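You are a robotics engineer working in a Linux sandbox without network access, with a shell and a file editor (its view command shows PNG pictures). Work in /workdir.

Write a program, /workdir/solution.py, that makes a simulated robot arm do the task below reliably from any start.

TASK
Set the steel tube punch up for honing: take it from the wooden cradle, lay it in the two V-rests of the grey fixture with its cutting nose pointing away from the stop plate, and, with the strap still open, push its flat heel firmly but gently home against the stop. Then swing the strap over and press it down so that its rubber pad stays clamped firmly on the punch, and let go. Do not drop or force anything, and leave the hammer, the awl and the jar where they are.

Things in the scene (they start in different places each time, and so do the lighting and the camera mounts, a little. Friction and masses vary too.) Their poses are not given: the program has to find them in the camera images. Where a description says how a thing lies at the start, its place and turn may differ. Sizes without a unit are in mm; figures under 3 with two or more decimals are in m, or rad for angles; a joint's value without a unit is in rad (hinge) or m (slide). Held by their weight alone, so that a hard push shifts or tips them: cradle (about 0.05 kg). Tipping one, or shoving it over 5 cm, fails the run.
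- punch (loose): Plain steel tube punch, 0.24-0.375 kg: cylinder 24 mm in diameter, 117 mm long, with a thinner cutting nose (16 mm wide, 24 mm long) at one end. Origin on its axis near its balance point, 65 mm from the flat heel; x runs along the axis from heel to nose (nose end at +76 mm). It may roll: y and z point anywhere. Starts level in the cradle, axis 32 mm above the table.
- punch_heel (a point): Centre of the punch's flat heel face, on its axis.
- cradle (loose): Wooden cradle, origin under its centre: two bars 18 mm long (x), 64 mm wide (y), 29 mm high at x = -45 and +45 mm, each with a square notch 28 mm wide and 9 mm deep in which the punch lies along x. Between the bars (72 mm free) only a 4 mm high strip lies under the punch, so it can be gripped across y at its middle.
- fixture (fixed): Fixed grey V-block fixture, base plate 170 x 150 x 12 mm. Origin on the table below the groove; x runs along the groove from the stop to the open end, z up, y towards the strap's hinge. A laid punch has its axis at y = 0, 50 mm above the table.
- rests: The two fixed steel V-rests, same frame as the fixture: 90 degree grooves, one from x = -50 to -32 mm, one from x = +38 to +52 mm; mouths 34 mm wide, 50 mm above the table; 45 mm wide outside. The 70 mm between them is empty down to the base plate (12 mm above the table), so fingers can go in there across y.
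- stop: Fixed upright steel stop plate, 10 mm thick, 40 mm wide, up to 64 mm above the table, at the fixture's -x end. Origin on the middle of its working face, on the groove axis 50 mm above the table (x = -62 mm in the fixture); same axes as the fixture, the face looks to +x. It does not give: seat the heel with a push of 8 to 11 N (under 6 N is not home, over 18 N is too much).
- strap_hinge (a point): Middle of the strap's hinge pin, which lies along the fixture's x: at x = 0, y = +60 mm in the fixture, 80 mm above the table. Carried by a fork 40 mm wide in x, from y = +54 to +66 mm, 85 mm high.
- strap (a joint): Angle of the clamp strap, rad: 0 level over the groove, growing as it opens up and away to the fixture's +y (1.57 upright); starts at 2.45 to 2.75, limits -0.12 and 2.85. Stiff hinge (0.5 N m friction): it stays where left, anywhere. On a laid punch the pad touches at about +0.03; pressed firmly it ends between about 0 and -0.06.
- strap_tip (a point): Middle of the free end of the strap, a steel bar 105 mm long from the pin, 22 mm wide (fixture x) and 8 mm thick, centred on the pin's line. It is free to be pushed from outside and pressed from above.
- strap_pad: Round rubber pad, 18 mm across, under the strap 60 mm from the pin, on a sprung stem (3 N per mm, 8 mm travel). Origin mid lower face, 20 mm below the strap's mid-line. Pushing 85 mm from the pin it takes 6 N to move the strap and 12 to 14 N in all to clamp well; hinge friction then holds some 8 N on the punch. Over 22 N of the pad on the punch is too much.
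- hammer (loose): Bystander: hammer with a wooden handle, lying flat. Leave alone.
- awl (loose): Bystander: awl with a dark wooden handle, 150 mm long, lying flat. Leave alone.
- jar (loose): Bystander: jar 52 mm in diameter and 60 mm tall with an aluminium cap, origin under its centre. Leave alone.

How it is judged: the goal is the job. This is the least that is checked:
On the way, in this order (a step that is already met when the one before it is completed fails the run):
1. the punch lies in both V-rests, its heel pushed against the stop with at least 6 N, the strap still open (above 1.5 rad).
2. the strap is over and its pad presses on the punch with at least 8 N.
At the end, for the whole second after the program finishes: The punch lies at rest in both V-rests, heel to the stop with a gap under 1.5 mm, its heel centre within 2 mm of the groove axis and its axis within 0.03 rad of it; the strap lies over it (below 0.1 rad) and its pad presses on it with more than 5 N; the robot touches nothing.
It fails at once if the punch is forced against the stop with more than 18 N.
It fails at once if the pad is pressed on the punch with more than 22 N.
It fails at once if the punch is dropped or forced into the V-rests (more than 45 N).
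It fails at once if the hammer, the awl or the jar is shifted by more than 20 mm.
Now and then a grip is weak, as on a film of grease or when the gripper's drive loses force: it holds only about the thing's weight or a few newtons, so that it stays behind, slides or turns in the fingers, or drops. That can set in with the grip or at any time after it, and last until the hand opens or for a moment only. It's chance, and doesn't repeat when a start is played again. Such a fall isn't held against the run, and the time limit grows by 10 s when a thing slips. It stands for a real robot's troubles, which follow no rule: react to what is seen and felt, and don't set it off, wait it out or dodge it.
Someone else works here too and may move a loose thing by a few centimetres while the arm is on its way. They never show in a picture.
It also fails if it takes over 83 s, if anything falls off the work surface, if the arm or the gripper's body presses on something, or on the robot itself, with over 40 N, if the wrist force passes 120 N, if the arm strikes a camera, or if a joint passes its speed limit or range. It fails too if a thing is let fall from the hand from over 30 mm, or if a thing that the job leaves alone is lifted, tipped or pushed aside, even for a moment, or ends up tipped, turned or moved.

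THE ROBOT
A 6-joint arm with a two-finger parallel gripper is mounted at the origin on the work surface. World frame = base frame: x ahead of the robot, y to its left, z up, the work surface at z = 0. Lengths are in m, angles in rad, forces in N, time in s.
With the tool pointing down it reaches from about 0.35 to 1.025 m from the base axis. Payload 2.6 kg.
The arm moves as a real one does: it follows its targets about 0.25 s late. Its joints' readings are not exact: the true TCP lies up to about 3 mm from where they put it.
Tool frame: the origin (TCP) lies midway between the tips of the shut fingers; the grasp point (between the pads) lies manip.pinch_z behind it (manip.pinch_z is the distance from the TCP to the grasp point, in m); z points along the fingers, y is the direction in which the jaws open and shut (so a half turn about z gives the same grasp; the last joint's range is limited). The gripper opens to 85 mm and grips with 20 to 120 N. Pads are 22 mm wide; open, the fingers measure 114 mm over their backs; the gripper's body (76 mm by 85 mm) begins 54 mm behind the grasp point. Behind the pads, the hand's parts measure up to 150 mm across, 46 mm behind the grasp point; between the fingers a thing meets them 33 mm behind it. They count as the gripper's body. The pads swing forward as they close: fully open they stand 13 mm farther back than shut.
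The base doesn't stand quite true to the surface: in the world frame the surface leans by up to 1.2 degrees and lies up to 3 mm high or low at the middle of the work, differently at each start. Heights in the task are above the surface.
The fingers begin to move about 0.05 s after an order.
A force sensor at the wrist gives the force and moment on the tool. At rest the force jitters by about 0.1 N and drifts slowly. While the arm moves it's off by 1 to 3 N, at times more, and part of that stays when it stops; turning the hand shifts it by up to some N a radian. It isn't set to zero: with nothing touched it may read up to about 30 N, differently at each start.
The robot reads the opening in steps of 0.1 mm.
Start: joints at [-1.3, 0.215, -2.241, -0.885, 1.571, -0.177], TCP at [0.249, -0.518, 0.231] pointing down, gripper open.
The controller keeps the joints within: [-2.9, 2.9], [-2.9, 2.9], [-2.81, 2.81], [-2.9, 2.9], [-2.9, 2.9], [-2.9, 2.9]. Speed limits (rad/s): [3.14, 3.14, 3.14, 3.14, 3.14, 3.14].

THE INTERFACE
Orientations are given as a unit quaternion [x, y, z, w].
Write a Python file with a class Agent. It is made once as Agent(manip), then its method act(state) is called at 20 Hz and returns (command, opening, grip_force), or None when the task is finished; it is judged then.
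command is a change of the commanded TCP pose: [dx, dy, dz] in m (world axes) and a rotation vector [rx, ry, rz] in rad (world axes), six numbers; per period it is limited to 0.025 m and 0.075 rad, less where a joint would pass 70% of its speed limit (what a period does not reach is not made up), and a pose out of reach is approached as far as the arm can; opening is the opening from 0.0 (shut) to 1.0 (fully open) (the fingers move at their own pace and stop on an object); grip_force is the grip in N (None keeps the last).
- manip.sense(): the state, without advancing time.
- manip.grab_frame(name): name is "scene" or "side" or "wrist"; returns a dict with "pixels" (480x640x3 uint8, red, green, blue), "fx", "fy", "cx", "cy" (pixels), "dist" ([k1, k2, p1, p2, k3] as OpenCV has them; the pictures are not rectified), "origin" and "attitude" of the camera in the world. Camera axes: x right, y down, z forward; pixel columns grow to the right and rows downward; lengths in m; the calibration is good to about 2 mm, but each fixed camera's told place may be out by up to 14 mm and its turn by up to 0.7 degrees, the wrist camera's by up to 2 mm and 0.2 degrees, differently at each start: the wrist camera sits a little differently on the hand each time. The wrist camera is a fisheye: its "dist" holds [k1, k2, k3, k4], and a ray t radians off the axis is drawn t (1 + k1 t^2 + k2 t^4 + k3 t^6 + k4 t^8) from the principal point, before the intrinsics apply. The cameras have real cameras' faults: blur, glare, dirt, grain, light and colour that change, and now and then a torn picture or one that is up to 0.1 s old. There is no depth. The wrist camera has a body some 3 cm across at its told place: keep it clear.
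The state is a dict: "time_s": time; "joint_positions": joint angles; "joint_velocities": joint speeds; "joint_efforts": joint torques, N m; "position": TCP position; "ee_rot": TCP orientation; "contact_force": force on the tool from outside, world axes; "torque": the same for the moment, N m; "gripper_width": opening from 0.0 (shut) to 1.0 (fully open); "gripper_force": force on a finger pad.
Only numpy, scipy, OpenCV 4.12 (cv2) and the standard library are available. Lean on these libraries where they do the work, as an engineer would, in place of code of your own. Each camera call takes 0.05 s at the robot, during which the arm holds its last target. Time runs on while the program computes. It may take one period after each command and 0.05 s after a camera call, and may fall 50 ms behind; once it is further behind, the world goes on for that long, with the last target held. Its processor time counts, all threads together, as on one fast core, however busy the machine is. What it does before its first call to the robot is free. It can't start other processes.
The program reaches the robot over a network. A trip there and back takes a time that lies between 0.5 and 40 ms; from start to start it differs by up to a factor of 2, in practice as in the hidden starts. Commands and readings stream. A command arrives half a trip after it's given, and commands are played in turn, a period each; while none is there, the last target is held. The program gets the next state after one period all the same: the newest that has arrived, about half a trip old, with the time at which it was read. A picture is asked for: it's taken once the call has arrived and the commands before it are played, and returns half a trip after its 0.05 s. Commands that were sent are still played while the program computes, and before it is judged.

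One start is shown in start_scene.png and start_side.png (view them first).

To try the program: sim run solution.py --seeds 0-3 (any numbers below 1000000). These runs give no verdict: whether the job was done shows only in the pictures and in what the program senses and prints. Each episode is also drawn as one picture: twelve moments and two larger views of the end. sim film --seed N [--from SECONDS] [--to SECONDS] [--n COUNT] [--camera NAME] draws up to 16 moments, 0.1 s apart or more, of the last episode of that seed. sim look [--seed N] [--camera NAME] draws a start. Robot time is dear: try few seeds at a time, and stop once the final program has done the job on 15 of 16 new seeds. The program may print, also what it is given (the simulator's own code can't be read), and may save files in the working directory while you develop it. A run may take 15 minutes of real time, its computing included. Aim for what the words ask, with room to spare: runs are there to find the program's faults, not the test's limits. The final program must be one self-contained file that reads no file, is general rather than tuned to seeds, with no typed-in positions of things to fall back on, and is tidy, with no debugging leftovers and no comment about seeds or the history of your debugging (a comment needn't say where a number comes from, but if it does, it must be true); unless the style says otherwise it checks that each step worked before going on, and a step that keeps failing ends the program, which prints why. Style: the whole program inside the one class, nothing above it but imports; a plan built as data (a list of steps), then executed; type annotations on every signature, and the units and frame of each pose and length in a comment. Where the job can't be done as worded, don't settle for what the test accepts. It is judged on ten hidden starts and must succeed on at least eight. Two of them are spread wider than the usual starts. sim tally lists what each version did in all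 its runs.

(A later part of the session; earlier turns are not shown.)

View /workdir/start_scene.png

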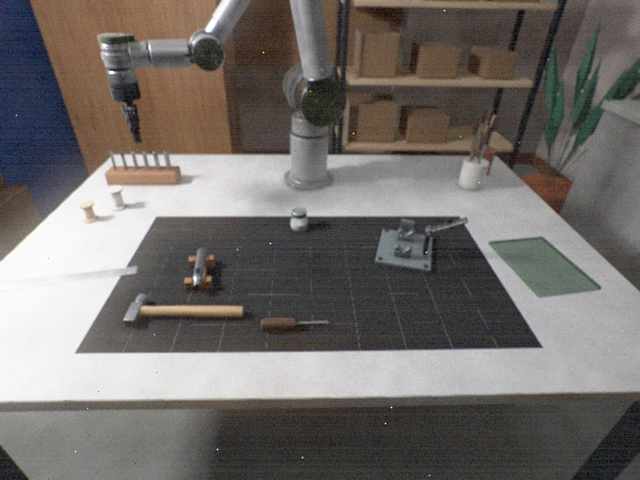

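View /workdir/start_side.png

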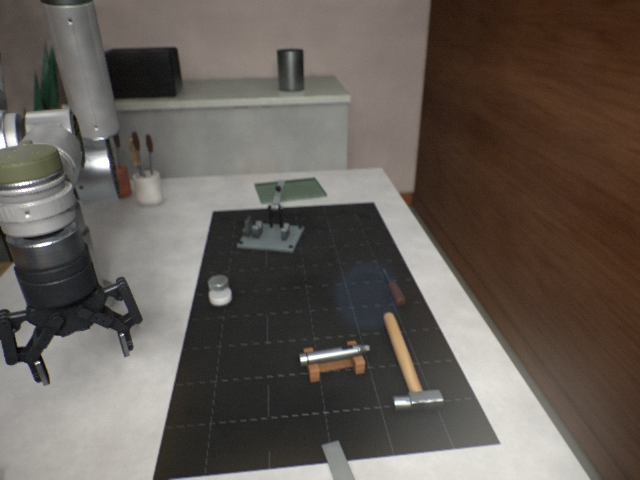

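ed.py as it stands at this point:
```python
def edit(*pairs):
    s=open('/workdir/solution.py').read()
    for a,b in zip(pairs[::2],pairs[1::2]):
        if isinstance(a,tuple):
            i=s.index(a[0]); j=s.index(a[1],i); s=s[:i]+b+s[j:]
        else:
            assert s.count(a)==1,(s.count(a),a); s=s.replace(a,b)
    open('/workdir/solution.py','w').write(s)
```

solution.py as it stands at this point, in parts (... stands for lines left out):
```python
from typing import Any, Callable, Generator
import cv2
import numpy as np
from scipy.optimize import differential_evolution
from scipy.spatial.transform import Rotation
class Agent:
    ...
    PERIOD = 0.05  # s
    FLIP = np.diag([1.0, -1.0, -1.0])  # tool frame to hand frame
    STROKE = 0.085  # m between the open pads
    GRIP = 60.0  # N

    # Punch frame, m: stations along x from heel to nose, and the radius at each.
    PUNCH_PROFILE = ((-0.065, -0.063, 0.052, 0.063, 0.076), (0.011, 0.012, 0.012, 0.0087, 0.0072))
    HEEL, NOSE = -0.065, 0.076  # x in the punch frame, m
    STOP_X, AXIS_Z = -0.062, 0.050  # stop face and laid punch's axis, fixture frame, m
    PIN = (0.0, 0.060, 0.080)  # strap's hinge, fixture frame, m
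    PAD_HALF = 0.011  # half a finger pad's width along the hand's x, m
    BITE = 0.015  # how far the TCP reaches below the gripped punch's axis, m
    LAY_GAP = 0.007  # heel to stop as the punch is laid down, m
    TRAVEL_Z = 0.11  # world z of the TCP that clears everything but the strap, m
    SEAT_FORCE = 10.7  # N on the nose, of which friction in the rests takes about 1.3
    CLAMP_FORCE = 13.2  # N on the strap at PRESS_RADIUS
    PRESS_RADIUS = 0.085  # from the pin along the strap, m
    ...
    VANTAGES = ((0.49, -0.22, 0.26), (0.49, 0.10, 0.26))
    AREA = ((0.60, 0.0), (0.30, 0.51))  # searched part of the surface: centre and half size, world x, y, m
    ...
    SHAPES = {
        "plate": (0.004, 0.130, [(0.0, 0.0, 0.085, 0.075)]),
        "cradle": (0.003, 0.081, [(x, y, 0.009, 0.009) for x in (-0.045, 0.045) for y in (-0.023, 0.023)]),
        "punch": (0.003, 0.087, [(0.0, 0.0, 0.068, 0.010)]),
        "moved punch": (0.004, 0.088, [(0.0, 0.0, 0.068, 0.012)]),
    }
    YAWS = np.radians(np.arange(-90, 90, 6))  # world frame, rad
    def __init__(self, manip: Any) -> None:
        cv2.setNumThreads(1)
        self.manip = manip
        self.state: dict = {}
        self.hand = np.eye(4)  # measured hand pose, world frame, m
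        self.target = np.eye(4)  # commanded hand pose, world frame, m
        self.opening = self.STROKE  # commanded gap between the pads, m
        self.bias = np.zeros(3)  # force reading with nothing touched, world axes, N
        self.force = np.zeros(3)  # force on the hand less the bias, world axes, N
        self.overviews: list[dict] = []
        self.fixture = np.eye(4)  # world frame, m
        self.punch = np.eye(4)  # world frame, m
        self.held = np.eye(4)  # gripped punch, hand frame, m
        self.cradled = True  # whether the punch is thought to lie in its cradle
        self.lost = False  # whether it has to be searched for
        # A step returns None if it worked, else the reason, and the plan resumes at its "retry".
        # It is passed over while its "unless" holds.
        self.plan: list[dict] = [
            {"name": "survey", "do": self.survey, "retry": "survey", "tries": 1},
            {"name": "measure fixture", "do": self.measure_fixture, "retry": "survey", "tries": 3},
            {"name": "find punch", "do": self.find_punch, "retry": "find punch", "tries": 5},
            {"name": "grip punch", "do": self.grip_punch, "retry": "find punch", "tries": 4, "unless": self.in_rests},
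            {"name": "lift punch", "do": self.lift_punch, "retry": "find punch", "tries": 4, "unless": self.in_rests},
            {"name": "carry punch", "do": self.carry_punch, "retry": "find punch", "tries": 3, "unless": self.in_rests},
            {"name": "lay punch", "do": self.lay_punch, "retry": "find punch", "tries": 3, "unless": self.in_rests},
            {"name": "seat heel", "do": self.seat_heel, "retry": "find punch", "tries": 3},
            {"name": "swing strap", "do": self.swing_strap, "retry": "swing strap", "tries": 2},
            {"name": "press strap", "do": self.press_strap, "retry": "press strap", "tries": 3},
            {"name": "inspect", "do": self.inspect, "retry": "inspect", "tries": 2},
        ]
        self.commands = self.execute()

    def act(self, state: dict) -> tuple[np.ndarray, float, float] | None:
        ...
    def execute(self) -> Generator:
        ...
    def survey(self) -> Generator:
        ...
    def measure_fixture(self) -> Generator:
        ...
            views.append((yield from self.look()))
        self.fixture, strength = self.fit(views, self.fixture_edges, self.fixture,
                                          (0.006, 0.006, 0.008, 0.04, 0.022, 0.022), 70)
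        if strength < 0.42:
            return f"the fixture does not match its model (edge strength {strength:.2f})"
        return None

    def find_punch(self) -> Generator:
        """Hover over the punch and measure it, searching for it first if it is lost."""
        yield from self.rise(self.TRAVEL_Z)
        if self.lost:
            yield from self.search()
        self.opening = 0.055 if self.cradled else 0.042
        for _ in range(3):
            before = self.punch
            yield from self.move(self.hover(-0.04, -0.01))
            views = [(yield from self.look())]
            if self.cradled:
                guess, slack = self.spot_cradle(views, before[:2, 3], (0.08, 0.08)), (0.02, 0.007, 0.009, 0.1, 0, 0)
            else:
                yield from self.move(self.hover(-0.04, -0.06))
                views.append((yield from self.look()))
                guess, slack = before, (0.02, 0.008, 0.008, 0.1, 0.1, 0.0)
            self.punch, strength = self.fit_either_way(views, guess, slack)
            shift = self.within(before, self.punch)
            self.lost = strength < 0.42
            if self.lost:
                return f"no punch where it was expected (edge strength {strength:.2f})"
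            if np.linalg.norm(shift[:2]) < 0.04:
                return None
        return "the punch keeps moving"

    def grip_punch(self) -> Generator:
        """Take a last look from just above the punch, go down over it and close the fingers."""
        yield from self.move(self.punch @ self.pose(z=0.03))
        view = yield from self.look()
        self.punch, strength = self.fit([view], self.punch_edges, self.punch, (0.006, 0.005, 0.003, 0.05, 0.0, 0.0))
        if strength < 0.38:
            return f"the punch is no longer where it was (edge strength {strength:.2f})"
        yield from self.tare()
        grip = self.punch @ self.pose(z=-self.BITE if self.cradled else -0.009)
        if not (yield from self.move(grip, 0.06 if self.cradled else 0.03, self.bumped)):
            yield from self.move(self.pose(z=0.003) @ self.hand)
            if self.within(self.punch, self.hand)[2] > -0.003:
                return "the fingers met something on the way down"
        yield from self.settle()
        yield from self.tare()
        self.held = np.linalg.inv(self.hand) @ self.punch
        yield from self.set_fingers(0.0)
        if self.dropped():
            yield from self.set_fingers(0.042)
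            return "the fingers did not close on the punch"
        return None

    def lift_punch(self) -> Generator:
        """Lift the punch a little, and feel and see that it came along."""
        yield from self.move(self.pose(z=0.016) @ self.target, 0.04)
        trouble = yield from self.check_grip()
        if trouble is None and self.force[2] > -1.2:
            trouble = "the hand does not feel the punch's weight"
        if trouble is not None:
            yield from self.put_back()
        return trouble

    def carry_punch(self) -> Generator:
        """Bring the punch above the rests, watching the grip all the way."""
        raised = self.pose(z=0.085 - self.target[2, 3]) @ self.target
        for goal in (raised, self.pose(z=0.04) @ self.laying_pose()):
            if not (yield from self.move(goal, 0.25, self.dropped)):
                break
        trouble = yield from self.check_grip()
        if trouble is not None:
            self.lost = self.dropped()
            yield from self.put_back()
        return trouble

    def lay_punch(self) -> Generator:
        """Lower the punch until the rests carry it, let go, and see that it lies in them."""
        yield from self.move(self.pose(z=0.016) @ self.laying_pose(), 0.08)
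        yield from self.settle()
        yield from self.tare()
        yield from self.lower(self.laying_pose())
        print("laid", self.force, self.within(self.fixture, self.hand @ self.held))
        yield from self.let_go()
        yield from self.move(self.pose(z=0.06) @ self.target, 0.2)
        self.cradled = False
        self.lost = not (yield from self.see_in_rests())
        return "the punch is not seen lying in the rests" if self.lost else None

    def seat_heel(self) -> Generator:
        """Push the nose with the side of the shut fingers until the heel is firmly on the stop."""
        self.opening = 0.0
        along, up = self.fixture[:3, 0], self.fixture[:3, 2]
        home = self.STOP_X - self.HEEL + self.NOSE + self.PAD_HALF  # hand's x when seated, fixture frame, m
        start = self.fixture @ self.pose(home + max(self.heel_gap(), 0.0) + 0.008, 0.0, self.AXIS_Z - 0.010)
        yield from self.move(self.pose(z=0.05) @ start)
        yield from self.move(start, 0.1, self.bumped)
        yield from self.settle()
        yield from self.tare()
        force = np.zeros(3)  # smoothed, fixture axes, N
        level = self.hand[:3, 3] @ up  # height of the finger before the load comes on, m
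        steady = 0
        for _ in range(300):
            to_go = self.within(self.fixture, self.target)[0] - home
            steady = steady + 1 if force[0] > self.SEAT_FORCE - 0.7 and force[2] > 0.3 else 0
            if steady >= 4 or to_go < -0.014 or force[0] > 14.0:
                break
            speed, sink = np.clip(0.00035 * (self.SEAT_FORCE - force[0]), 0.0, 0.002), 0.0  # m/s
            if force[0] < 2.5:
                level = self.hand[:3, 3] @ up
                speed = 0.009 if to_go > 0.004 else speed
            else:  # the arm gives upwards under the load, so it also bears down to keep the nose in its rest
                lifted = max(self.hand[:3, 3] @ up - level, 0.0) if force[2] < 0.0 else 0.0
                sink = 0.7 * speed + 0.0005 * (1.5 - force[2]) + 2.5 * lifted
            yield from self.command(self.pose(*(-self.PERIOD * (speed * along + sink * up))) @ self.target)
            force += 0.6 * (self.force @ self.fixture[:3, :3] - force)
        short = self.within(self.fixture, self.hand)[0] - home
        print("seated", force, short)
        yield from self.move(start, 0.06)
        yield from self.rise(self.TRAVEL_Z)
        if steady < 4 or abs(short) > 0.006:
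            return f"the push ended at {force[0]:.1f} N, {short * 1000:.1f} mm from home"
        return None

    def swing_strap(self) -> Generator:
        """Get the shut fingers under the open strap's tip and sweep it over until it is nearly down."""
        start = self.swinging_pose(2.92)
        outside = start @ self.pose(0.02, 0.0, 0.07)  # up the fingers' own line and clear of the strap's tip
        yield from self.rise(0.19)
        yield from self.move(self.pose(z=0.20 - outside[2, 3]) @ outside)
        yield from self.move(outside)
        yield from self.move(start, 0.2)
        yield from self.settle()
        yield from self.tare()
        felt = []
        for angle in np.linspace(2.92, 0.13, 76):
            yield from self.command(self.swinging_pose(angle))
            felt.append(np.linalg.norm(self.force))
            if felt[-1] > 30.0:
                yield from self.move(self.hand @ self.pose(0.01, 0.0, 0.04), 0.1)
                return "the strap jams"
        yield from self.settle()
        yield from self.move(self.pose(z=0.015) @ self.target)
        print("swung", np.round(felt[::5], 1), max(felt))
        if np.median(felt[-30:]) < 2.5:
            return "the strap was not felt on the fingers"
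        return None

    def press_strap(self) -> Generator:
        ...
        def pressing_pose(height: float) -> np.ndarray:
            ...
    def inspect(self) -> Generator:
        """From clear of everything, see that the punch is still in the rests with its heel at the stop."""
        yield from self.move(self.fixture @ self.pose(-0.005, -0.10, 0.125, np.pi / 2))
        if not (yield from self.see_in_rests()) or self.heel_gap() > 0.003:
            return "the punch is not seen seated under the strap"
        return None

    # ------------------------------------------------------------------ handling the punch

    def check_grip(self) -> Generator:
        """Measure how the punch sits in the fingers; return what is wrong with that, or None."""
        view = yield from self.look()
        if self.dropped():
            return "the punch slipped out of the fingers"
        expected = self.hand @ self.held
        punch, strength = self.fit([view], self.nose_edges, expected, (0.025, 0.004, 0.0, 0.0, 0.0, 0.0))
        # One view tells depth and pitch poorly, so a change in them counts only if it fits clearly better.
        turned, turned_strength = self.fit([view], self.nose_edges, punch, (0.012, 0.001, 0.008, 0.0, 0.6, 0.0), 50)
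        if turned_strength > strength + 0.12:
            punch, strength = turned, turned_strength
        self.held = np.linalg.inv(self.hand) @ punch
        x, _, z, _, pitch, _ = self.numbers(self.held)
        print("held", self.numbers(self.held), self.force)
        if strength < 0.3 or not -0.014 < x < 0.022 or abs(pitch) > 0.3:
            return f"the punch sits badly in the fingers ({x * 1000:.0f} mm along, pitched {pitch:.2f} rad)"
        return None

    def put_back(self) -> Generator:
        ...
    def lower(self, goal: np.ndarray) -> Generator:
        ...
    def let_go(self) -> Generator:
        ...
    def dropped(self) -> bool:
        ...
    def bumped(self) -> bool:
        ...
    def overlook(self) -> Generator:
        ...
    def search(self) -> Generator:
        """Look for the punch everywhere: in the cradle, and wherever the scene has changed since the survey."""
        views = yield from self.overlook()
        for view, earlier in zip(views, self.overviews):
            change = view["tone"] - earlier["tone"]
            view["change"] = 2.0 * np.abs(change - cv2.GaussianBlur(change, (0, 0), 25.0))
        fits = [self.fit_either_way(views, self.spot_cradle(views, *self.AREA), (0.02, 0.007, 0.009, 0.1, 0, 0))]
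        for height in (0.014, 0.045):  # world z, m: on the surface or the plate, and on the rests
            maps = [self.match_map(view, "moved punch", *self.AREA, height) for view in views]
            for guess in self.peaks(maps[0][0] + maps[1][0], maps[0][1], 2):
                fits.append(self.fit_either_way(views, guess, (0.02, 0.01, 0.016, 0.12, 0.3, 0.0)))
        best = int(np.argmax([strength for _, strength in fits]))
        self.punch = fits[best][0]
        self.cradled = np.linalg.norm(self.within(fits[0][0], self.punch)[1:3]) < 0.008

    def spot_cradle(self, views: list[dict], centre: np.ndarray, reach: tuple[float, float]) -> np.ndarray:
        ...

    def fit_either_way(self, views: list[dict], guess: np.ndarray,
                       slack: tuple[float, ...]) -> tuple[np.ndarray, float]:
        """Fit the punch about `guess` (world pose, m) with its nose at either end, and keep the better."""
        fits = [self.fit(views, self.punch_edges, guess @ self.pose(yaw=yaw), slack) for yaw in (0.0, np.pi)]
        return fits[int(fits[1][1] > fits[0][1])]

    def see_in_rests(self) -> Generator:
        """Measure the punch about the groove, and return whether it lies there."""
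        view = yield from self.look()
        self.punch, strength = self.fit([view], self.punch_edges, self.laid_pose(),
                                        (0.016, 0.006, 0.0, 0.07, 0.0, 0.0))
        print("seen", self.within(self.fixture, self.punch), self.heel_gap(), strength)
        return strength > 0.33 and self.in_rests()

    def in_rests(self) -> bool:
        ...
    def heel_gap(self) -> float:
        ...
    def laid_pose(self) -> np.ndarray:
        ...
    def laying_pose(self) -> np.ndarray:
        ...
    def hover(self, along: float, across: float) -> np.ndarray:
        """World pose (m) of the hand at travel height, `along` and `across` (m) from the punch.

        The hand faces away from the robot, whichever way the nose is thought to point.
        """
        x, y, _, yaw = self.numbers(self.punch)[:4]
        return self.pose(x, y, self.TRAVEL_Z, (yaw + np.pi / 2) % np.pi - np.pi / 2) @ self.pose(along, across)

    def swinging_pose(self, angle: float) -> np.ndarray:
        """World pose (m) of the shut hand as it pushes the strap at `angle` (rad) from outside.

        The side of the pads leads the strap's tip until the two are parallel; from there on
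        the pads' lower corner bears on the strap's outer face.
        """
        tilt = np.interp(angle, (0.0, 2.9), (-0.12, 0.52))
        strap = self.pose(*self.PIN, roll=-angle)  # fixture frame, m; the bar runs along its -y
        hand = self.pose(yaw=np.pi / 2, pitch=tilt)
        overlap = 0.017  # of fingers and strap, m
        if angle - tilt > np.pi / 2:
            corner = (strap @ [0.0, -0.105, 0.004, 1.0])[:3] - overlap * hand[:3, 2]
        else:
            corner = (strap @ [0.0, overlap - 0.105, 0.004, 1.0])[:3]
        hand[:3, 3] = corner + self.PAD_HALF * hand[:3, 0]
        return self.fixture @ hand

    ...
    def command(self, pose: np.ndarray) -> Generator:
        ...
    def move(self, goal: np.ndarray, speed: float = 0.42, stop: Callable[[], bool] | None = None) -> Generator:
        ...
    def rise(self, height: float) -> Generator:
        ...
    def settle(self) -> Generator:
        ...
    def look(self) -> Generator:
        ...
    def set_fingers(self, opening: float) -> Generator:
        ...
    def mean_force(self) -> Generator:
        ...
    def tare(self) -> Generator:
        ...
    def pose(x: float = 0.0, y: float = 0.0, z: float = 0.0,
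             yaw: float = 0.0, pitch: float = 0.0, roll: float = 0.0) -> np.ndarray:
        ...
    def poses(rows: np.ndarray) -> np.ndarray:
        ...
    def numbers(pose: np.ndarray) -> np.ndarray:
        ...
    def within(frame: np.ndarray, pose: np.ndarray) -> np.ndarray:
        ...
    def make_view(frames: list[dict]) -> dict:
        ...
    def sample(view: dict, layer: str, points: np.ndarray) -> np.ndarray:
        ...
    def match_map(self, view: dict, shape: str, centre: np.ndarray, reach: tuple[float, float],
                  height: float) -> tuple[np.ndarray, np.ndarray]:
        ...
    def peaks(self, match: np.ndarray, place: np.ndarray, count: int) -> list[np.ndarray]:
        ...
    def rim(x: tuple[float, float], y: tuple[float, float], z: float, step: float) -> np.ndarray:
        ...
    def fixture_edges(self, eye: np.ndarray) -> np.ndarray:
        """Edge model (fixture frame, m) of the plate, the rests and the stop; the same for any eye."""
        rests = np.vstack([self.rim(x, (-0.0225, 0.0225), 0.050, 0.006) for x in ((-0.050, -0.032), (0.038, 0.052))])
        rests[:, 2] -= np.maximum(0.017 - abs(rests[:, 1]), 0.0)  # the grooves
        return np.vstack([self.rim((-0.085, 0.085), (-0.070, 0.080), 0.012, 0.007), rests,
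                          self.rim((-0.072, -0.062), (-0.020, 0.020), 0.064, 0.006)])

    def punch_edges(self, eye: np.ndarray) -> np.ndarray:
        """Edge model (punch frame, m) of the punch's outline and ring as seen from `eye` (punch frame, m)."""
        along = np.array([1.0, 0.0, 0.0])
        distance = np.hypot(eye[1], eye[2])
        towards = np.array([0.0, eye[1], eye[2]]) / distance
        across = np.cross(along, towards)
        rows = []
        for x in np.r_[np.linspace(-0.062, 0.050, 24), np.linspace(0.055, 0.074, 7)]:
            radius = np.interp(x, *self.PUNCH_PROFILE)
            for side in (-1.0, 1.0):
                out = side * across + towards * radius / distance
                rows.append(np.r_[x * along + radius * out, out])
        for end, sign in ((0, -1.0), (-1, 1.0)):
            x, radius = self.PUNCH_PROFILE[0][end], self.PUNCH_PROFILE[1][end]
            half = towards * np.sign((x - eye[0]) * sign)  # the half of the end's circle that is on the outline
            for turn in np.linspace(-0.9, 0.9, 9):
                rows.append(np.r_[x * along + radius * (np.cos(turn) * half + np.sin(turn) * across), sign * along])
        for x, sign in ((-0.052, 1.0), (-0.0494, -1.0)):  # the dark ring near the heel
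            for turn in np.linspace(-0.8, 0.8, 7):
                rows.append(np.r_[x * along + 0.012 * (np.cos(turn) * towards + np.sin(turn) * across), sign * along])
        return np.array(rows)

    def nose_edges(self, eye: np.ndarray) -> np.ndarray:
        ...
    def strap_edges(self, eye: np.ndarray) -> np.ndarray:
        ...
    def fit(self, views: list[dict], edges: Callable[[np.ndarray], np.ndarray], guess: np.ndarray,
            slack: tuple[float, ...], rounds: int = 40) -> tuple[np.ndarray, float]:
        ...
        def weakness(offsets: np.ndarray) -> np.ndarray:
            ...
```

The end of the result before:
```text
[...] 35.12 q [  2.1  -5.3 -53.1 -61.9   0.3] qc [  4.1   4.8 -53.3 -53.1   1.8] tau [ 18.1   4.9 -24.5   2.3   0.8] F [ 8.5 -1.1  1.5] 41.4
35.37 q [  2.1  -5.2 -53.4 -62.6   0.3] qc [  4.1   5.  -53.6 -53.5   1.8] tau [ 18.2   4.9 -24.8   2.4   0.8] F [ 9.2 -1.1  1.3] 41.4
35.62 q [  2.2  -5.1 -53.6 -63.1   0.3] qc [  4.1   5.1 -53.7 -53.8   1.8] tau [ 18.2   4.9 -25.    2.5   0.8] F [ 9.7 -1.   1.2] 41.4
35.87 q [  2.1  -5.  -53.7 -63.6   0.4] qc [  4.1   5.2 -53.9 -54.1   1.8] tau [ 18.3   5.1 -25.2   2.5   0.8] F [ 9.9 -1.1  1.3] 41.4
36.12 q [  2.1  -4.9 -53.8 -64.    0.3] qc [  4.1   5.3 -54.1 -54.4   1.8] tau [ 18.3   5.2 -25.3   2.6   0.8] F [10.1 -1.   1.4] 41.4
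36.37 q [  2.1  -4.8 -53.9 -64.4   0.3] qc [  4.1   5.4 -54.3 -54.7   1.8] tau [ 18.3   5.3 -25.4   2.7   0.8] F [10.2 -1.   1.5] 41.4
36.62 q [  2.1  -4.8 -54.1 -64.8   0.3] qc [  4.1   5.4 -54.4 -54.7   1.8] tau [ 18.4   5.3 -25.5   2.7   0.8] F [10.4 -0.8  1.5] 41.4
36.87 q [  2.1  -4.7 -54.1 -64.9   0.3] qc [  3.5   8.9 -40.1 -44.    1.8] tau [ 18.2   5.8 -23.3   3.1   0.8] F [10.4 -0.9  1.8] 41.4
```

```bash
cd /workdir; python3 - <<'E'
from ed import edit
edit(
('    def find_punch','    def lift_punch'),'''    def find_punch(self) -> Generator:
        """Hover over the punch and measure it, searching for it first if it is lost."""
        yield from self.rise(self.TRAVEL_Z)
        if self.lost:
            yield from self.search()
        self.opening = 0.055 if self.cradled else 0.042
        for _ in range(3):
            before = self.punch
            x, y, _, yaw = self.numbers(before)[:4]
            outwards = (yaw + np.pi / 2) % np.pi - np.pi / 2  # whichever way the nose is thought to point
            yield from self.move(self.pose(x, y, self.TRAVEL_Z, outwards) @ self.pose(-0.04, -0.01))
            view = yield from self.look()
            if self.cradled:
                guess, slack = self.spot_cradle([view], before[:2, 3], (0.08, 0.08)), (0.02, 0.007, 0.009, 0.1, 0, 0)
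            else:
                guess, slack = before, (0.02, 0.012, 0.003, 0.1, 0, 0)
            self.punch, strength = self.fit_either_way([view], guess, slack)
            self.lost = strength < (0.47 if self.cradled else 0.40)
            if self.lost:
                return f"no punch where it was expected (edge strength {strength:.2f})"
            if np.linalg.norm(self.within(before, self.punch)[:2]) < 0.04:
                return None
        return "the punch keeps moving"

    def free_punch(self) -> Generator:
        """Pinch a punch that has rolled against the base plate by its upper half and draw it clear."""
        grip, bite = self.grip_place()
        if bite < -0.007:
            return "the fixture leaves the fingers no way to the punch"
        trouble = yield from self.close_on(grip, bite, 0.005)
        if trouble is not None:
            return trouble
        side = np.sign(self.within(self.punch, self.fixture)[1])
        away = self.pose(*(-0.028 * side * self.punch[:3, 1]))
        yield from self.move(self.pose(z=0.002) @ away @ self.target, 0.06)
        yield from self.settle()
        yield from self.let_go()
        self.punch = away @ self.punch
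        return None

    def grip_punch(self) -> Generator:
        """Grip the punch across its body, at the balance point if there is room."""
        return (yield from self.close_on(*self.grip_place(), 0.004))

''',
'''        if trouble is None and self.force[2] > -1.2:
            trouble = "the hand does not feel the punch's weight"
''','''        if trouble is None and self.force[2] > -1.2:
            trouble = "the hand does not feel the punch's weight"
        if trouble is None and self.state["gripper_force"] < 0.3 * self.GRIP:
            trouble = "the grip has lost its force"
''',
'''            self.lost = self.dropped()
''','''            self.lost = self.dropped() and np.linalg.norm(self.within(self.punch, self.hand)[:2]) > 0.04
''',
('    def seat_heel','    def swing_strap'),'''    def slide_home(self) -> Generator:
        """Push the nose with the side of the shut fingers until the heel just meets the stop."""
        self.opening = 0.0
        along = self.fixture[:3, 0]
        start = self.home_pose() @ self.pose(max(self.heel_gap(), 0.0) + 0.008)
        yield from self.move(self.pose(z=0.05) @ start)
        if not (yield from self.move(start, 0.1, self.bumped)):
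            yield from self.command(self.pose(z=0.01) @ self.hand)
            return "the fingers met something in front of the nose"
        yield from self.settle()
        yield from self.tare()
        push = 0.0  # smoothed, N
        while push < 2.6:
            to_go = self.within(self.home_pose(), self.target)[0]
            if to_go < -0.010:
                yield from self.move(start, 0.06)
                return "the stop was not felt"
            speed = 0.010 if to_go > 0.005 else 0.003  # m/s
            yield from self.command(self.pose(*(-self.PERIOD * speed * along)) @ self.target)
            push += 0.6 * (self.force @ along - push)
        short = self.within(self.home_pose(), self.hand)[0]
        print("slid", push, short)
        self.touched = self.home_pose() @ self.pose(short)
        yield from self.move(self.touched @ self.pose(0.009, 0.0, 0.009))
        return f"the punch stuck {short * 1000:.1f} mm short of the stop" if short > 0.007 else None

    def seat_heel(self) -> Generator:
        """Load the heel against the stop to SEAT_FORCE.

        The arm gives upwards under this load about as much as backwards and would lift the nose
        out of its rest, so the fingers come in on a falling diagonal and keep bearing down lightly.
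        """
        along, up = self.fixture[:3, 0], self.fixture[:3, 2]
        yield from self.settle()
        yield from self.tare()
        force, steady = np.zeros(3), 0  # smoothed, fixture axes, N; periods spent at the wanted load
        for _ in range(200):
            to_go = self.within(self.touched, self.target)[0]
            steady = steady + 1 if force[0] > self.SEAT_FORCE - 0.8 and force[2] > 0.0 else 0
            if steady >= 4 or force[0] > 13.5 or to_go < -0.012:
                break
            speed = np.clip(0.0003 * (self.SEAT_FORCE - force[0]), 0.0, 0.002)  # m/s
            if force[0] < 1.5:
                sink = speed = 0.009 if to_go > 0.0015 else speed
            else:
                sink = 0.8 * speed + 0.0004 * (1.5 - force[2])
            yield from self.command(self.pose(*(-self.PERIOD * (speed * along + sink * up))) @ self.target)
            force += 0.6 * (self.force @ self.fixture[:3, :3] - force)
        print("seated", force, self.within(self.touched, self.hand)[:3])
        yield from self.move(self.touched @ self.pose(0.012, 0.0, 0.004), 0.06)
        yield from self.rise(self.TRAVEL_Z)
        return None if steady >= 4 else f"the push did not hold steady and ended at {force[0]:.1f} N"

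''',
'''    def check_grip''','''    def close_on(self, grip: np.ndarray, bite: float, tolerance: float) -> Generator:
        """Close the fingers at `grip` (world pose on the punch's axis, m), reaching `bite` (m) below it.

        A last look from just above has to find the punch within `tolerance` (m) of where it was.
        Returns what went wrong, or None.
        """
        yield from self.move(grip @ self.pose(z=0.03))
        view = yield from self.look()
        seen, strength = self.fit([view], self.punch_edges, self.punch, (0.03, 0.010, 0.003, 0.06, 0.0, 0.0), 50)
        moved = np.linalg.norm(self.within(self.punch, seen)[:2])
        grip, self.punch = seen @ np.linalg.inv(self.punch) @ grip, seen
        if strength < 0.3 or moved > tolerance:
            return "the punch is no longer where it was"
        yield from self.tare()
        goal = grip @ self.pose(z=-bite)
        legs = [(goal, 0.06)] if self.cradled else [(goal @ self.pose(z=0.010), 0.04), (goal, 0.012)]
        for pose, speed in legs:
            if not (yield from self.move(pose, speed, self.bumped)):
                yield from self.command(self.hand @ self.pose(z=0.002))
                if self.within(goal, self.hand)[2] > 0.005:
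                    return "the fingers met something on the way down"
                break
        yield from self.settle()
        yield from self.tare()
        self.held = np.linalg.inv(self.hand) @ self.punch
        yield from self.set_fingers(0.0)
        if self.dropped():
            yield from self.set_fingers(0.042)
            return "the fingers did not close on the punch"
        return None

    def grip_place(self) -> tuple[np.ndarray, float]:
        """Where to grip (world pose on the punch's axis, m), and how far below that the TCP has room (m)."""
        if self.cradled:
            return self.punch, self.BITE
        x, y = np.meshgrid(np.linspace(-0.014, 0.014, 5), np.linspace(-0.038, 0.038, 15))
        footprint = np.stack([x.ravel(), y.ravel(), np.zeros(x.size), np.ones(x.size)])  # of the fingers, grip frame, m
        best = (self.punch, -np.inf)
        for along in (0.0, -0.010, 0.010, -0.020):  # punch frame, m
            grip = self.punch @ self.pose(along)
            x, y, z, _ = np.linalg.inv(self.fixture) @ grip @ footprint
            tops = [top for x0, x1, y0, y1, top in self.BLOCKS if np.any((x0 < x) & (x < x1) & (y0 < y) & (y < y1))]
            bite = min([0.009] + [z.mean() - top - 0.001 for top in tops])
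            if bite > best[1] + 0.003:
                best = (grip, bite)
        return best

    def has_room(self) -> bool:
        """Whether the punch can be gripped well where it lies."""
        return self.grip_place()[1] > 0.005

    def check_grip''',
'(0.012, 0.001, 0.008, 0.0, 0.6, 0.0)','(0.012, 0.001, 0.014, 0.0, 0.6, 0.0)',
'''if strength < 0.3 or not -0.014 < x < 0.022 or abs(pitch) > 0.3:''','''if strength < 0.25 or not -0.014 < x < 0.026 or z < 0.002 or abs(pitch) > 0.3:''',
'''        self.punch = fits[best][0]
        self.cradled = np.linalg.norm(self.within(fits[0][0], self.punch)[1:3]) < 0.008
''','''        x, y, z, yaw, pitch, _ = self.numbers(fits[best][0])
        self.punch = self.pose(x, y, z, yaw, pitch if abs(pitch) > 0.07 else 0.0)  # less is level within the error
        self.cradled = np.linalg.norm(self.within(fits[0][0], self.punch)[1:3]) < 0.008
''',
('    def hover','    def swinging_pose'),'''    def home_pose(self) -> np.ndarray:
        """World pose (m) of the shut hand when its side is on the nose of the seated punch."""
        return self.fixture @ self.pose(self.STOP_X - self.HEEL + self.NOSE + self.PAD_HALF, 0.0, self.AXIS_Z - 0.010)

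''',
('            {"name": "grip punch"','            {"name": "swing strap"'),'''            {"name": "free punch", "do": self.free_punch, "retry": "find punch", "tries": 3, "unless": self.has_room},
            {"name": "grip punch", "do": self.grip_punch, "retry": "find punch", "tries": 5, "unless": self.in_rests},
            {"name": "lift punch", "do": self.lift_punch, "retry": "find punch", "tries": 4, "unless": self.in_rests},
            {"name": "carry punch", "do": self.carry_punch, "retry": "find punch", "tries": 3, "unless": self.in_rests},
            {"name": "lay punch", "do": self.lay_punch, "retry": "find punch", "tries": 3, "unless": self.in_rests},
            {"name": "slide home", "do": self.slide_home, "retry": "find punch", "tries": 3},
            {"name": "seat heel", "do": self.seat_heel, "retry": "slide home", "tries": 3},
''',
'''        self.cradled = True''','''        self.touched = np.eye(4)  # hand as the heel met the stop, world frame, m
        self.cradled = True''',
'''    PAD_HALF =''','''    # Plate, rests, stop and fork as blocks: x from, x to, y from, y to, top; fixture frame, m.
    BLOCKS = ((-0.085, 0.085, -0.070, 0.080, 0.012), (-0.050, -0.032, -0.0225, 0.0225, 0.050),
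              (0.038, 0.052, -0.0225, 0.0225, 0.050), (-0.072, -0.062, -0.020, 0.020, 0.064),
              (-0.020, 0.020, 0.054, 0.066, 0.085))
    PAD_HALF =''',
('        rests = np.vstack','\n    def punch_edges'),'''        plate, rear, front, stop = (self.rim(block[:2], block[2:4], block[4], 0.0065) for block in self.BLOCKS[:4])
        rests = np.vstack([rear, front])
        rests[:, 2] -= np.maximum(0.017 - abs(rests[:, 1]), 0.0)  # the grooves
        return np.vstack([plate, rests, stop])
''',
'''        if not (yield from self.see_in_rests()) or self.heel_gap() > 0.003:
''','''        view = yield from self.look()
        # Measuring the fixture again in the same picture cancels the camera's mounting error.
        self.fixture, _ = self.fit([view], self.fixture_edges, self.fixture, (0.006, 0.006, 0.0, 0.02, 0.0, 0.0))
        if not self.seen_in_rests(view) or self.heel_gap() > 0.003:
''',
'''not (yield from self.see_in_rests())
''','''not self.seen_in_rests((yield from self.look()))
''',
'''    def see_in_rests(self) -> Generator:
        """Measure the punch about the groove, and return whether it lies there."""
        view = yield from self.look()
''','''    def seen_in_rests(self, view: dict) -> bool:
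        """Measure the punch about the groove, and return whether it lies there."""
''',
'''        self.cradled = False
''','''        self.cradled = False
''')
E
python3 build.py f_drop.py; sim run dev.py --seeds 8,11,12 | grep -v "fit punch_edges \[., .\]"
```

```text
seed 8: ran (74.21 s, 2.6 s of it while the program computed)
  peaks (forces smoothed over 0.04 s; joint_speed as a share of its limit): {'wrist_N': 14.8, 'joint_speed': 0.38}
  printed:
    [0.0] > survey
    [4.2] > measure_fixture
    [8.0] > find_punch
    [10.3] > grip_punch
    [14.3] > lift_punch
    held [-0.0005  0.0006  0.0136 -0.0001  0.0052  0.0005] [-0.0919 -0.1875 -2.6941]
    [15.5] > carry_punch
       INJECT drop 0.4715191816218134 [ 0.4913 -0.0708  0.0846]
    19.4 s, carry punch: the punch slipped out of the fingers
    [19.4] > find_punch
        fit punch_edges [10] [ 0.5032  0.0726  0.0116 -0.0016  0.      0.    ] 0.774
        fit punch_edges [10] [ 0.5133  0.0726  0.0135 -3.1363  0.      0.    ] 0.62
    [27.7] > free_punch
        fit punch_edges [11] [0.5041 0.0733 0.0124 0.0098 0.     0.    ] 0.72
    [34.0] > grip_punch
        fit punch_edges [12] [0.5035 0.044  0.0117 0.0059 0.     0.    ] 0.684
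    [38.5] > lift_punch
        fit nose_edges [13] [0.5042 0.0433 0.0275 0.0059 0.0001 0.    ] 0.65
        fit nose_edges [13] [0.5041 0.0423 0.0271 0.0059 0.0818 0.    ] 0.662
    held [0.0003 0.0005 0.0077 0.0002 0.005  0.0007] [ 0.1783 -0.0881 -2.9512]
    [39.7] > carry_punch
        fit nose_edges [14] [ 0.5298  0.1689  0.0891  0.1805  0.0124 -0.0154] 0.563
        fit nose_edges [14] [ 0.5301  0.1679  0.0835  0.1804  0.0203 -0.0154] 0.59
    held [0.0002 0.0006 0.0077 0.0002 0.005  0.0007] [ 0.7617  0.4464 -3.0933]
    [41.9] > lay_punch
    laid [-2.0815  1.2791  5.7329] [ 0.0107  0.0005  0.0517  0.0005 -0.007   0.0006]
        fit punch_edges [15] [ 0.5298  0.17    0.0479  0.1745  0.0171 -0.0153] 0.601
    seen [ 0.0101 -0.0001  0.05   -0.006   0.      0.    ] 0.007128084472901031 0.6014096140861511
    [47.4] > slide_home
    slid 3.32282615832081 0.0028248379378567057
    [51.8] > seat_heel
    seated [10.8258  0.1781  0.7076] [-0.     -0.0012  0.0011]
    [56.7] > swing_strap
    swung [0.2 2.  0.6 1.  6.  5.9 6.6 6.6 7.6 6.6 6.4 6.1 6.7 7.4 8.3 8.4] 8.667982019983166
    [65.9] > press_strap
    pressed 13.092351259673341 [-4.3699 -4.3284 13.3807] [ 0.0019 -0.0273  0.0809  1.5695  0.1506 -0.0061] -0.03656987145057426
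    [71.5] > inspect
        fit fixture_edges [16] [ 0.5204  0.1655 -0.0019  0.178   0.0171 -0.0153] 0.611
        fit punch_edges [16] [ 0.525   0.1674  0.048   0.1718  0.017  -0.0154] 0.514
    seen [ 0.004   0.0003  0.05   -0.0062  0.     -0.    ] 0.0010166170064115354 0.5139806866645813
    Done after 72.8 s: the punch is seated and clamped.
    LOG /workdir/data/r_-0.20_0.39.pk
seed 11: ran (73.75 s, 2.77 s of it while the program computed)
  peaks (forces smoothed over 0.04 s; joint_speed as a share of its limit): {'wrist_N': 13.32, 'joint_speed': 0.35}
  printed:
    [0.0] > survey
    [4.4] > measure_fixture
    [8.1] > find_punch
    [10.0] > grip_punch
    [14.3] > lift_punch
    held [ 0.0003 -0.0007  0.0148 -0.0023  0.0004 -0.0004] [ 0.0635  0.0247 -2.6016]
    [15.5] > carry_punch
       INJECT drop 0.4274236288650911 [ 0.5199 -0.0968  0.08  ]
    18.9 s, carry punch: the punch slipped out of the fingers
    [18.9] > find_punch
        fit punch_edges [10] [ 0.5566 -0.0153  0.0079 -0.3283  0.      0.    ] 0.728
        fit punch_edges [10] [ 0.5656 -0.0184  0.0084  2.8106  0.      0.    ] 0.59
    [27.3] > free_punch
        fit punch_edges [11] [ 0.5568 -0.0147  0.0077 -0.3287  0.      0.    ] 0.703
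    [33.6] > grip_punch
        fit punch_edges [12] [ 0.547  -0.0425  0.0081 -0.3282  0.      0.    ] 0.685
    [38.1] > lift_punch
        fit nose_edges [13] [ 0.547  -0.0427  0.0239 -0.3282  0.0001 -0.    ] 0.615
        fit nose_edges [13] [ 0.547  -0.0425  0.0255 -0.3282  0.0203 -0.    ] 0.617
    held [-0.0002 -0.0007  0.0089 -0.002   0.0001 -0.0002] [ 0.0614 -0.1098 -2.4971]
    [39.3] > carry_punch
        fit nose_edges [14] [ 0.5862  0.0657  0.0839 -0.2736 -0.0067 -0.0172] 0.411
        fit nose_edges [14] [ 0.5871  0.0642  0.0728 -0.2721 -0.0919 -0.0172] 0.463
    held [-0.     -0.0007  0.0089 -0.002   0.0001 -0.0002] [ 0.3753 -0.5644 -2.5424]
    [41.4] > lay_punch
    laid [-1.51    1.6433  5.389 ] [ 0.0109  0.0007  0.0522 -0.0005 -0.002   0.0014]
        fit punch_edges [15] [ 0.5859  0.0658  0.0439 -0.2803 -0.0069 -0.0173] 0.545
    seen [ 0.0101  0.0005  0.05   -0.0076  0.     -0.    ] 0.007126702680148922 0.5446822047233582
    [46.5] > slide_home
    slid 3.017582405526563 0.00336368384271557
    [50.8] > seat_heel
    seated [10.8766  1.7971  0.973 ] [ 0.      0.0007 -0.0002]
    [56.0] > swing_strap
    swung [0.1 1.9 0.6 6.5 4.3 4.5 4.7 5.1 6.9 7.4 7.2 6.3 6.5 7.5 7.8 8.8] 9.04798745708447
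    [65.7] > press_strap
    pressed 13.349057297683787 [-0.1536 -4.7355 13.5282] [ 0.0014 -0.0247  0.0824  1.5712  0.1527 -0.0039] -0.018595533732564482
    [71.1] > inspect
        fit fixture_edges [16] [ 0.5782  0.0644 -0.0061 -0.2769 -0.0069 -0.0174] 0.631
        fit punch_edges [16] [ 0.5823  0.0646  0.0439 -0.2779 -0.0069 -0.0173] 0.524
    seen [ 0.0042  0.0004  0.05   -0.0009  0.     -0.    ] 0.0012126108844663364 0.5237619280815125
    Done after 72.4 s: the punch is seated and clamped.
    LOG /workdir/data/r_-7.04_4.52.pk
seed 12: ran (74.13 s, 2.45 s of it while the program computed)
  peaks (forces smoothed over 0.04 s; joint_speed as a share of its limit): {'wrist_N': 15.23, 'joint_speed': 0.31}
  printed:
    [0.0] > survey
    [4.3] > measure_fixture
    [8.0] > find_punch
    [10.1] > grip_punch
    [14.3] > lift_punch
    held [ 0.0002 -0.0002  0.0147 -0.0015  0.0004 -0.0003] [ 0.2294 -0.126  -3.8419]
    [15.5] > carry_punch
       INJECT drop 0.4350615856978294 [ 0.5307 -0.0822  0.0795]
    18.9 s, carry punch: the punch slipped out of the fingers
    [18.9] > find_punch
        fit punch_edges [10] [ 0.54   -0.0088  0.0131 -0.152   0.      0.    ] 0.751
        fit punch_edges [10] [ 0.549  -0.0103  0.0142  3.0032  0.      0.    ] 0.611
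    [27.2] > free_punch
        fit punch_edges [11] [ 0.5401 -0.0089  0.013  -0.1437  0.      0.    ] 0.678
    [33.5] > grip_punch
        fit punch_edges [12] [ 0.5366 -0.0365  0.013  -0.1513  0.      0.    ] 0.677
    [38.0] > lift_punch
        fit nose_edges [13] [ 0.5369 -0.0362  0.0288 -0.1513  0.0002 -0.    ] 0.632
        fit nose_edges [13] [ 0.5368 -0.0364  0.0281 -0.1514  0.0091 -0.    ] 0.635
    held [-0.0002 -0.0002  0.0089 -0.0016  0.0001 -0.0002] [-0.0507 -0.0243 -3.2211]
    [39.2] > carry_punch
        fit nose_edges [14] [ 0.4858  0.0861  0.0883 -0.1863 -0.0119 -0.0177] 0.507
        fit nose_edges [14] [ 0.4859  0.086   0.0872 -0.1859 -0.0328 -0.0178] 0.508
    held [ 0.0007 -0.0004  0.0089 -0.0016  0.0001 -0.0002] [-0.2317  0.3801 -3.3075]
    [41.4] > lay_punch
    laid [-2.1831 -2.0907  7.9934] [ 0.011  -0.0002  0.0513 -0.0007 -0.0023 -0.0012]
        fit punch_edges [15] [ 0.4842  0.0862  0.0482 -0.1932 -0.012  -0.0179] 0.498
    seen [ 0.0098 -0.0001  0.05   -0.0074  0.      0.    ] 0.006824013024649966 0.4976786673069
    [46.8] > slide_home
    slid 2.653327422481142 0.0013586692900553476
    [51.8] > seat_heel
    seated [10.94    0.5827  0.8516] [-0.      0.0005 -0.0004]
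    [56.8] > swing_strap
    swung [0.1 1.2 0.9 5.5 6.4 6.5 6.6 7.7 9.5 7.9 7.8 6.1 6.8 8.  7.8 6.3] 9.705109993883738
    [66.1] > press_strap
    pressed 13.22258398287665 [-3.2077 -6.0935 13.3558] [ 0.0021 -0.0252  0.0807  1.571   0.1554 -0.0052] -0.03868685619405584
    [71.5] > inspect
        fit fixture_edges [16] [ 0.4742  0.086  -0.0019 -0.182  -0.0118 -0.018 ] 0.629
        fit punch_edges [16] [ 0.4782  0.0867  0.0482 -0.1884 -0.0119 -0.018 ] 0.53
    seen [ 0.0044  0.0005  0.05   -0.0064  0.     -0.    ] 0.001449623438011416 0.5300442576408386
    Done after 72.7 s: the punch is seated and clamped.
    LOG /workdir/data/r_3.76_11.71.pk
seed 8 drawn, picture: /workdir/pics/film_17_8.png
seed 11 drawn, picture: /workdir/pics/film_17_11.png
seed 12 drawn, picture: /workdir/pics/film_17_12.png
3 run
```

```bash
cd /workdir; python3 show.py data/r_3.76_11.71.pk t 50.8 56.6 3
cat > f_probe.py <<'E'

VERB=0
_B=Agent
class Agent(_B):
    def __init__(s,m):
        super().__init__(m); s.plan.append({'name':'probe','do':s.probe,'retry':'probe','tries':1})
    def probe(s):
        s.cur='probe'
        F=s.F0; s.fixture=F
        yield from s.move(s.pose(z=.075)@s.touched@s.pose(.008)); yield from s.move(s.touched@s.pose(.008),.1); yield from s.settle(); yield from s.tare()
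        while s.force@F[:3,0]<3: yield from s.command(s.pose(*(-.00015*F[:3,0]))@s.target)
        print('PROBE nose vs seated, mm',s.within(s.touched,s.hand)[:3]*1e3)
        yield from s.move(s.touched@s.pose(.012)); yield from s.rise(.12)
        P=lambda h:F@s.pose(0,-.025,.08+h,np.pi/2,.15)@s.pose(x=-.011)
        yield from s.move(P(.036)); yield from s.move(P(.012)); yield from s.settle(); yield from s.tare()
        while s.force@F[:3,2]<2: yield from s.command(s.pose(*(-.00015*F[:3,2]))@s.target)
        print('PROBE strap edge',s.within(F,s.hand@s.pose(x=.011))[:3]*1e3)
        yield from s.rise(.13)
    def inspect(s):
        s.F0=s.fixture.copy(); return (yield from super().inspect())
E
python3 build.py f_probe.py; sim run dev.py --seeds 13,14 | grep -v "] >"
```

```text
50.83 slide_ cmd [92.39  0.84 40.  ] at [93.13  1.49 39.23] F [ 0.6 -0.5 -0.7] w -0.0 g 0
50.98 slide_ cmd [91.94  0.84 40.  ] at [92.91  1.64 39.7 ] F [ 0.6 -0.2 -0.9] w -0.0 g 0
51.12 slide_ cmd [91.49  0.84 40.  ] at [92.66  1.66 39.95] F [ 0.7 -0.3 -1.3] w 0.0 g 0
51.27 slide_ cmd [91.04  0.84 40.  ] at [92.28  1.64 40.02] F [ 0.5 -0.1 -0.9] w 0.0 g 0
51.42 slide_ cmd [90.59  0.84 40.  ] at [91.92  1.62 40.07] F [ 1.1  0.2 -1.1] w 0.0 g 1
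51.58 slide_ cmd [91.39  0.84 40.94] at [91.92  1.51 40.31] F [ 3.1  0.1 -1.8] w 0.0 g 2
51.73 slide_ cmd [99.82  0.81 48.06] at [91.96  1.41 40.65] F [ 4.7  0.1 -2.4] w 0.0 g 2
51.88 seat_h cmd [100.92   0.8   49.  ] at [92.16  1.47 42.66] F [ 1.4 -0.6 -1.8] w 0.0 g 1
52.02 seat_h cmd [100.92   0.8   49.  ] at [97.48  2.13 47.12] F [ 0.3 -0.3 -0.2] w 0.0 g 0
52.17 seat_h cmd [100.92   0.8   49.  ] at [99.62  2.46 48.46] F [-0.2 -0.2 -0.7] w 0.0 g 0
52.33 seat_h cmd [100.92   0.8   49.  ] at [100.31   2.58  48.73] F [-0.2 -0.2 -0.7] w 0.0 g 0
52.48 seat_h cmd [100.92   0.8   49.  ] at [100.63   2.64  48.85] F [-0.1 -0.2 -0.7] w 0.0 g 0
52.62 seat_h cmd [100.47   0.81  48.55] at [100.93   2.27  48.94] F [-0.  -0.1  0.1] w 0.0 g 0
52.77 seat_h cmd [99.12  0.81 47.2 ] at [101.12   1.82  48.98] F [ 0.1 -0.   0.1] w 0.0 g 0
52.92 seat_h cmd [97.77  0.82 45.85] at [101.19   1.65  48.99] F [ 0.  -0.  -0.2] w 0.0 g 0
53.08 seat_h cmd [96.42  0.82 44.5 ] at [102.5    1.69  50.25] F [ 0.8 -0.   0. ] w 0.0 g 0
53.23 seat_h cmd [95.07  0.83 43.15] at [100.18   1.4   47.99] F [-0.1 -0.1 -0.5] w 0.0 g 0
53.38 seat_h cmd [93.72  0.83 41.8 ] at [97.73  1.11 45.32] F [-0.3  0.  -0.1] w 0.0 g 0
53.52 seat_h cmd [93.07  0.83 41.15] at [95.97  0.89 43.42] F [-0.2 -0.   0.6] w 0.0 g 0
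53.67 seat_h cmd [92.77  0.84 40.85] at [94.56  0.75 41.96] F [-0.1 -0.1  0.3] w 0.0 g 0
53.83 seat_h cmd [92.47  0.84 40.55] at [93.93  0.66 41.33] F [ 0.4 -0.1  0.5] w 0.0 g 0
53.98 seat_h cmd [92.17  0.84 40.25] at [93.55  0.63 40.95] F [0.5 0.  0.3] w 0.0 g 0
54.12 seat_h cmd [91.87  0.84 39.95] at [93.21  0.59 40.61] F [0.2 0.  0.3] w 0.0 g 0
54.27 seat_h cmd [91.57  0.84 39.65] at [92.88  0.59 40.29] F [0.4 0.  0.2] w 0.0 g 0
54.42 seat_h cmd [91.27  0.84 39.35] at [92.42  1.06 39.99] F [-0.   0.1  0.2] w 0.0 g 0
54.58 seat_h cmd [90.97  0.84 39.05] at [92.27  1.23 39.87] F [ 0.8 -0.3  0.8] w -0.0 g 0
54.73 seat_h cmd [90.67  0.84 38.75] at [92.23  1.29 39.79] F [ 1.6 -0.7  1.5] w -0.0 g 1
54.88 seat_h cmd [90.37  0.84 38.51] at [91.96  1.38 39.54] F [ 2.2 -0.5  1.7] w -0.0 g 1
55.02 seat_h cmd [90.07  0.85 38.34] at [91.96  1.38 39.5 ] F [ 3.1 -0.4  3.5] w -0.0 g 2
55.17 seat_h cmd [89.78  0.85 38.25] at [91.94  1.37 39.49] F [ 4.9 -0.4  4.6] w -0.0 g 2
55.33 seat_h cmd [89.55  0.85 38.27] at [91.95  1.36 39.49] F [ 6.5 -0.1  4.7] w -0.0 g 3
55.48 seat_h cmd [89.39  0.85 38.31] at [91.94  1.37 39.51] F [8.  0.  3.8] w -0.0 g 4
55.62 seat_h cmd [89.31  0.85 38.33] at [91.93  1.35 39.54] F [9.5 0.3 2.2] w -0.0 g 5
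55.77 seat_h cmd [89.28  0.85 38.32] at [91.92  1.33 39.56] F [10.7  0.5  1.1] w -0.0 g 5
55.92 seat_h cmd [91.57  0.84 39.2 ] at [91.9   1.32 39.58] F [11.4  0.6  0.5] w -0.0 g 6
56.08 seat_h cmd [99.29  0.81 42.2 ] at [91.9   1.33 39.58] F [11.3  0.5  0.5] w -0.0 g 6
56.23 seat_h cmd [103.92   0.79  44.  ] at [91.92  1.46 38.79] F [ 4.3 -0.9  5.4] w 0.0 g 2
56.38 seat_h cmd [104.07   0.57  56.17] at [93.49  2.03 36.68] F [-0.2 -0.  -0.9] w 0.0 g 0
56.52 seat_h cmd [104.37   0.11  81.85] at [99.3   2.57 43.33] F [ 0.1 -0.  -0.2] w 0.0 g 0
seed 13: ran (64.06 s, 0.92 s of it while the program computed)
  peaks (forces smoothed over 0.04 s; joint_speed as a share of its limit): {'wrist_N': 15.54, 'joint_speed': 0.43}
  printed:
    held [ 0.0004  0.0005  0.0148 -0.0015  0.0003 -0.0004] [ 0.1579 -0.0138 -3.1001]
    held [ 0.0002 -0.0003  0.0148 -0.0015  0.0003 -0.0004] [ 0.3642 -0.2251 -2.5309]
    laid [-2.098   2.9866  8.4785] [ 0.0112  0.0011  0.0566  0.0004 -0.0033  0.0015]
    seen [ 0.0103  0.0003  0.05   -0.0087  0.      0.    ] 0.007312603806313711 0.5123012065887451
    slid 2.963158563898727 0.0015431531134041387
    seated [10.6177  1.1552  0.899 ] [-0.      0.0004 -0.0004]
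    swung [0.3 1.2 3.9 5.8 6.1 6.1 6.9 6.9 6.1 6.8 6.5 5.6 5.7 7.  7.5 7.6] 8.148995002165009
    pressed 13.070652772448929 [-5.6543 -6.4659 13.1795] [ 0.0024 -0.0259  0.0808  1.5709  0.1559 -0.0052] -0.03778146158201469
    seen [ 0.0041  0.0001  0.05   -0.011   0.      0.    ] 0.0010689768397449395 0.5212405323982239
    PROBE nose vs seated, mm [0.0013 0.4739 0.1438]
    PROBE strap edge [  0.4837 -24.2965  82.0663]
    Done after 62.8 s: the punch is seated and clamped.
    LOG /workdir/data/r_-2.32_20.53.pk
seed 14: ran (63.42 s, 1.21 s of it while the program computed)
  peaks (forces smoothed over 0.04 s; joint_speed as a share of its limit): {'wrist_N': 13.88, 'joint_speed': 0.44}
  printed:
    held [-0.0004 -0.0007  0.0148 -0.0016 -0.0003 -0.0001] [ 0.2928 -0.4973 -2.559 ]
    held [ 0.0001 -0.0005  0.0148 -0.0016 -0.0003 -0.0001] [-0.0835 -0.1865 -2.6032]
    laid [-1.754   0.4331  5.5698] [ 0.0112 -0.0003  0.0526 -0.0003 -0.0019 -0.0003]
    seen [ 0.0096 -0.0009  0.05   -0.0063  0.     -0.    ] 0.006648875198624116 0.5286521315574646
    slid 2.7295260449370318 0.0035055508421872883
    seated [11.113  -0.2185  1.0438] [-0.      0.0005 -0.0004]
    swung [0.1 1.5 0.8 1.1 7.  5.9 8.3 9.  9.6 8.8 5.9 6.5 7.4 6.  5.1 6.5] 9.63089604698209
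    pressed 13.16230176013776 [-4.4047 -2.5628 13.2459] [ 0.0006 -0.0252  0.0823  1.5714  0.1541 -0.0012] -0.01992937374819255
    seen [ 0.0042  0.0005  0.05    0.0022  0.     -0.    ] 0.0011515589653665614 0.45197737216949463
    PROBE nose vs seated, mm [-0.0001  0.4628  0.1057]
    PROBE strap edge [  0.0754 -24.559   83.3059]
    Done after 62.1 s: the punch is seated and clamped.
    LOG /workdir/data/r_5.82_4.42.pk
seed 13 drawn, picture: /workdir/pics/film_19_13.png
seed 14 drawn, picture: /workdir/pics/film_19_14.png
2 run
```

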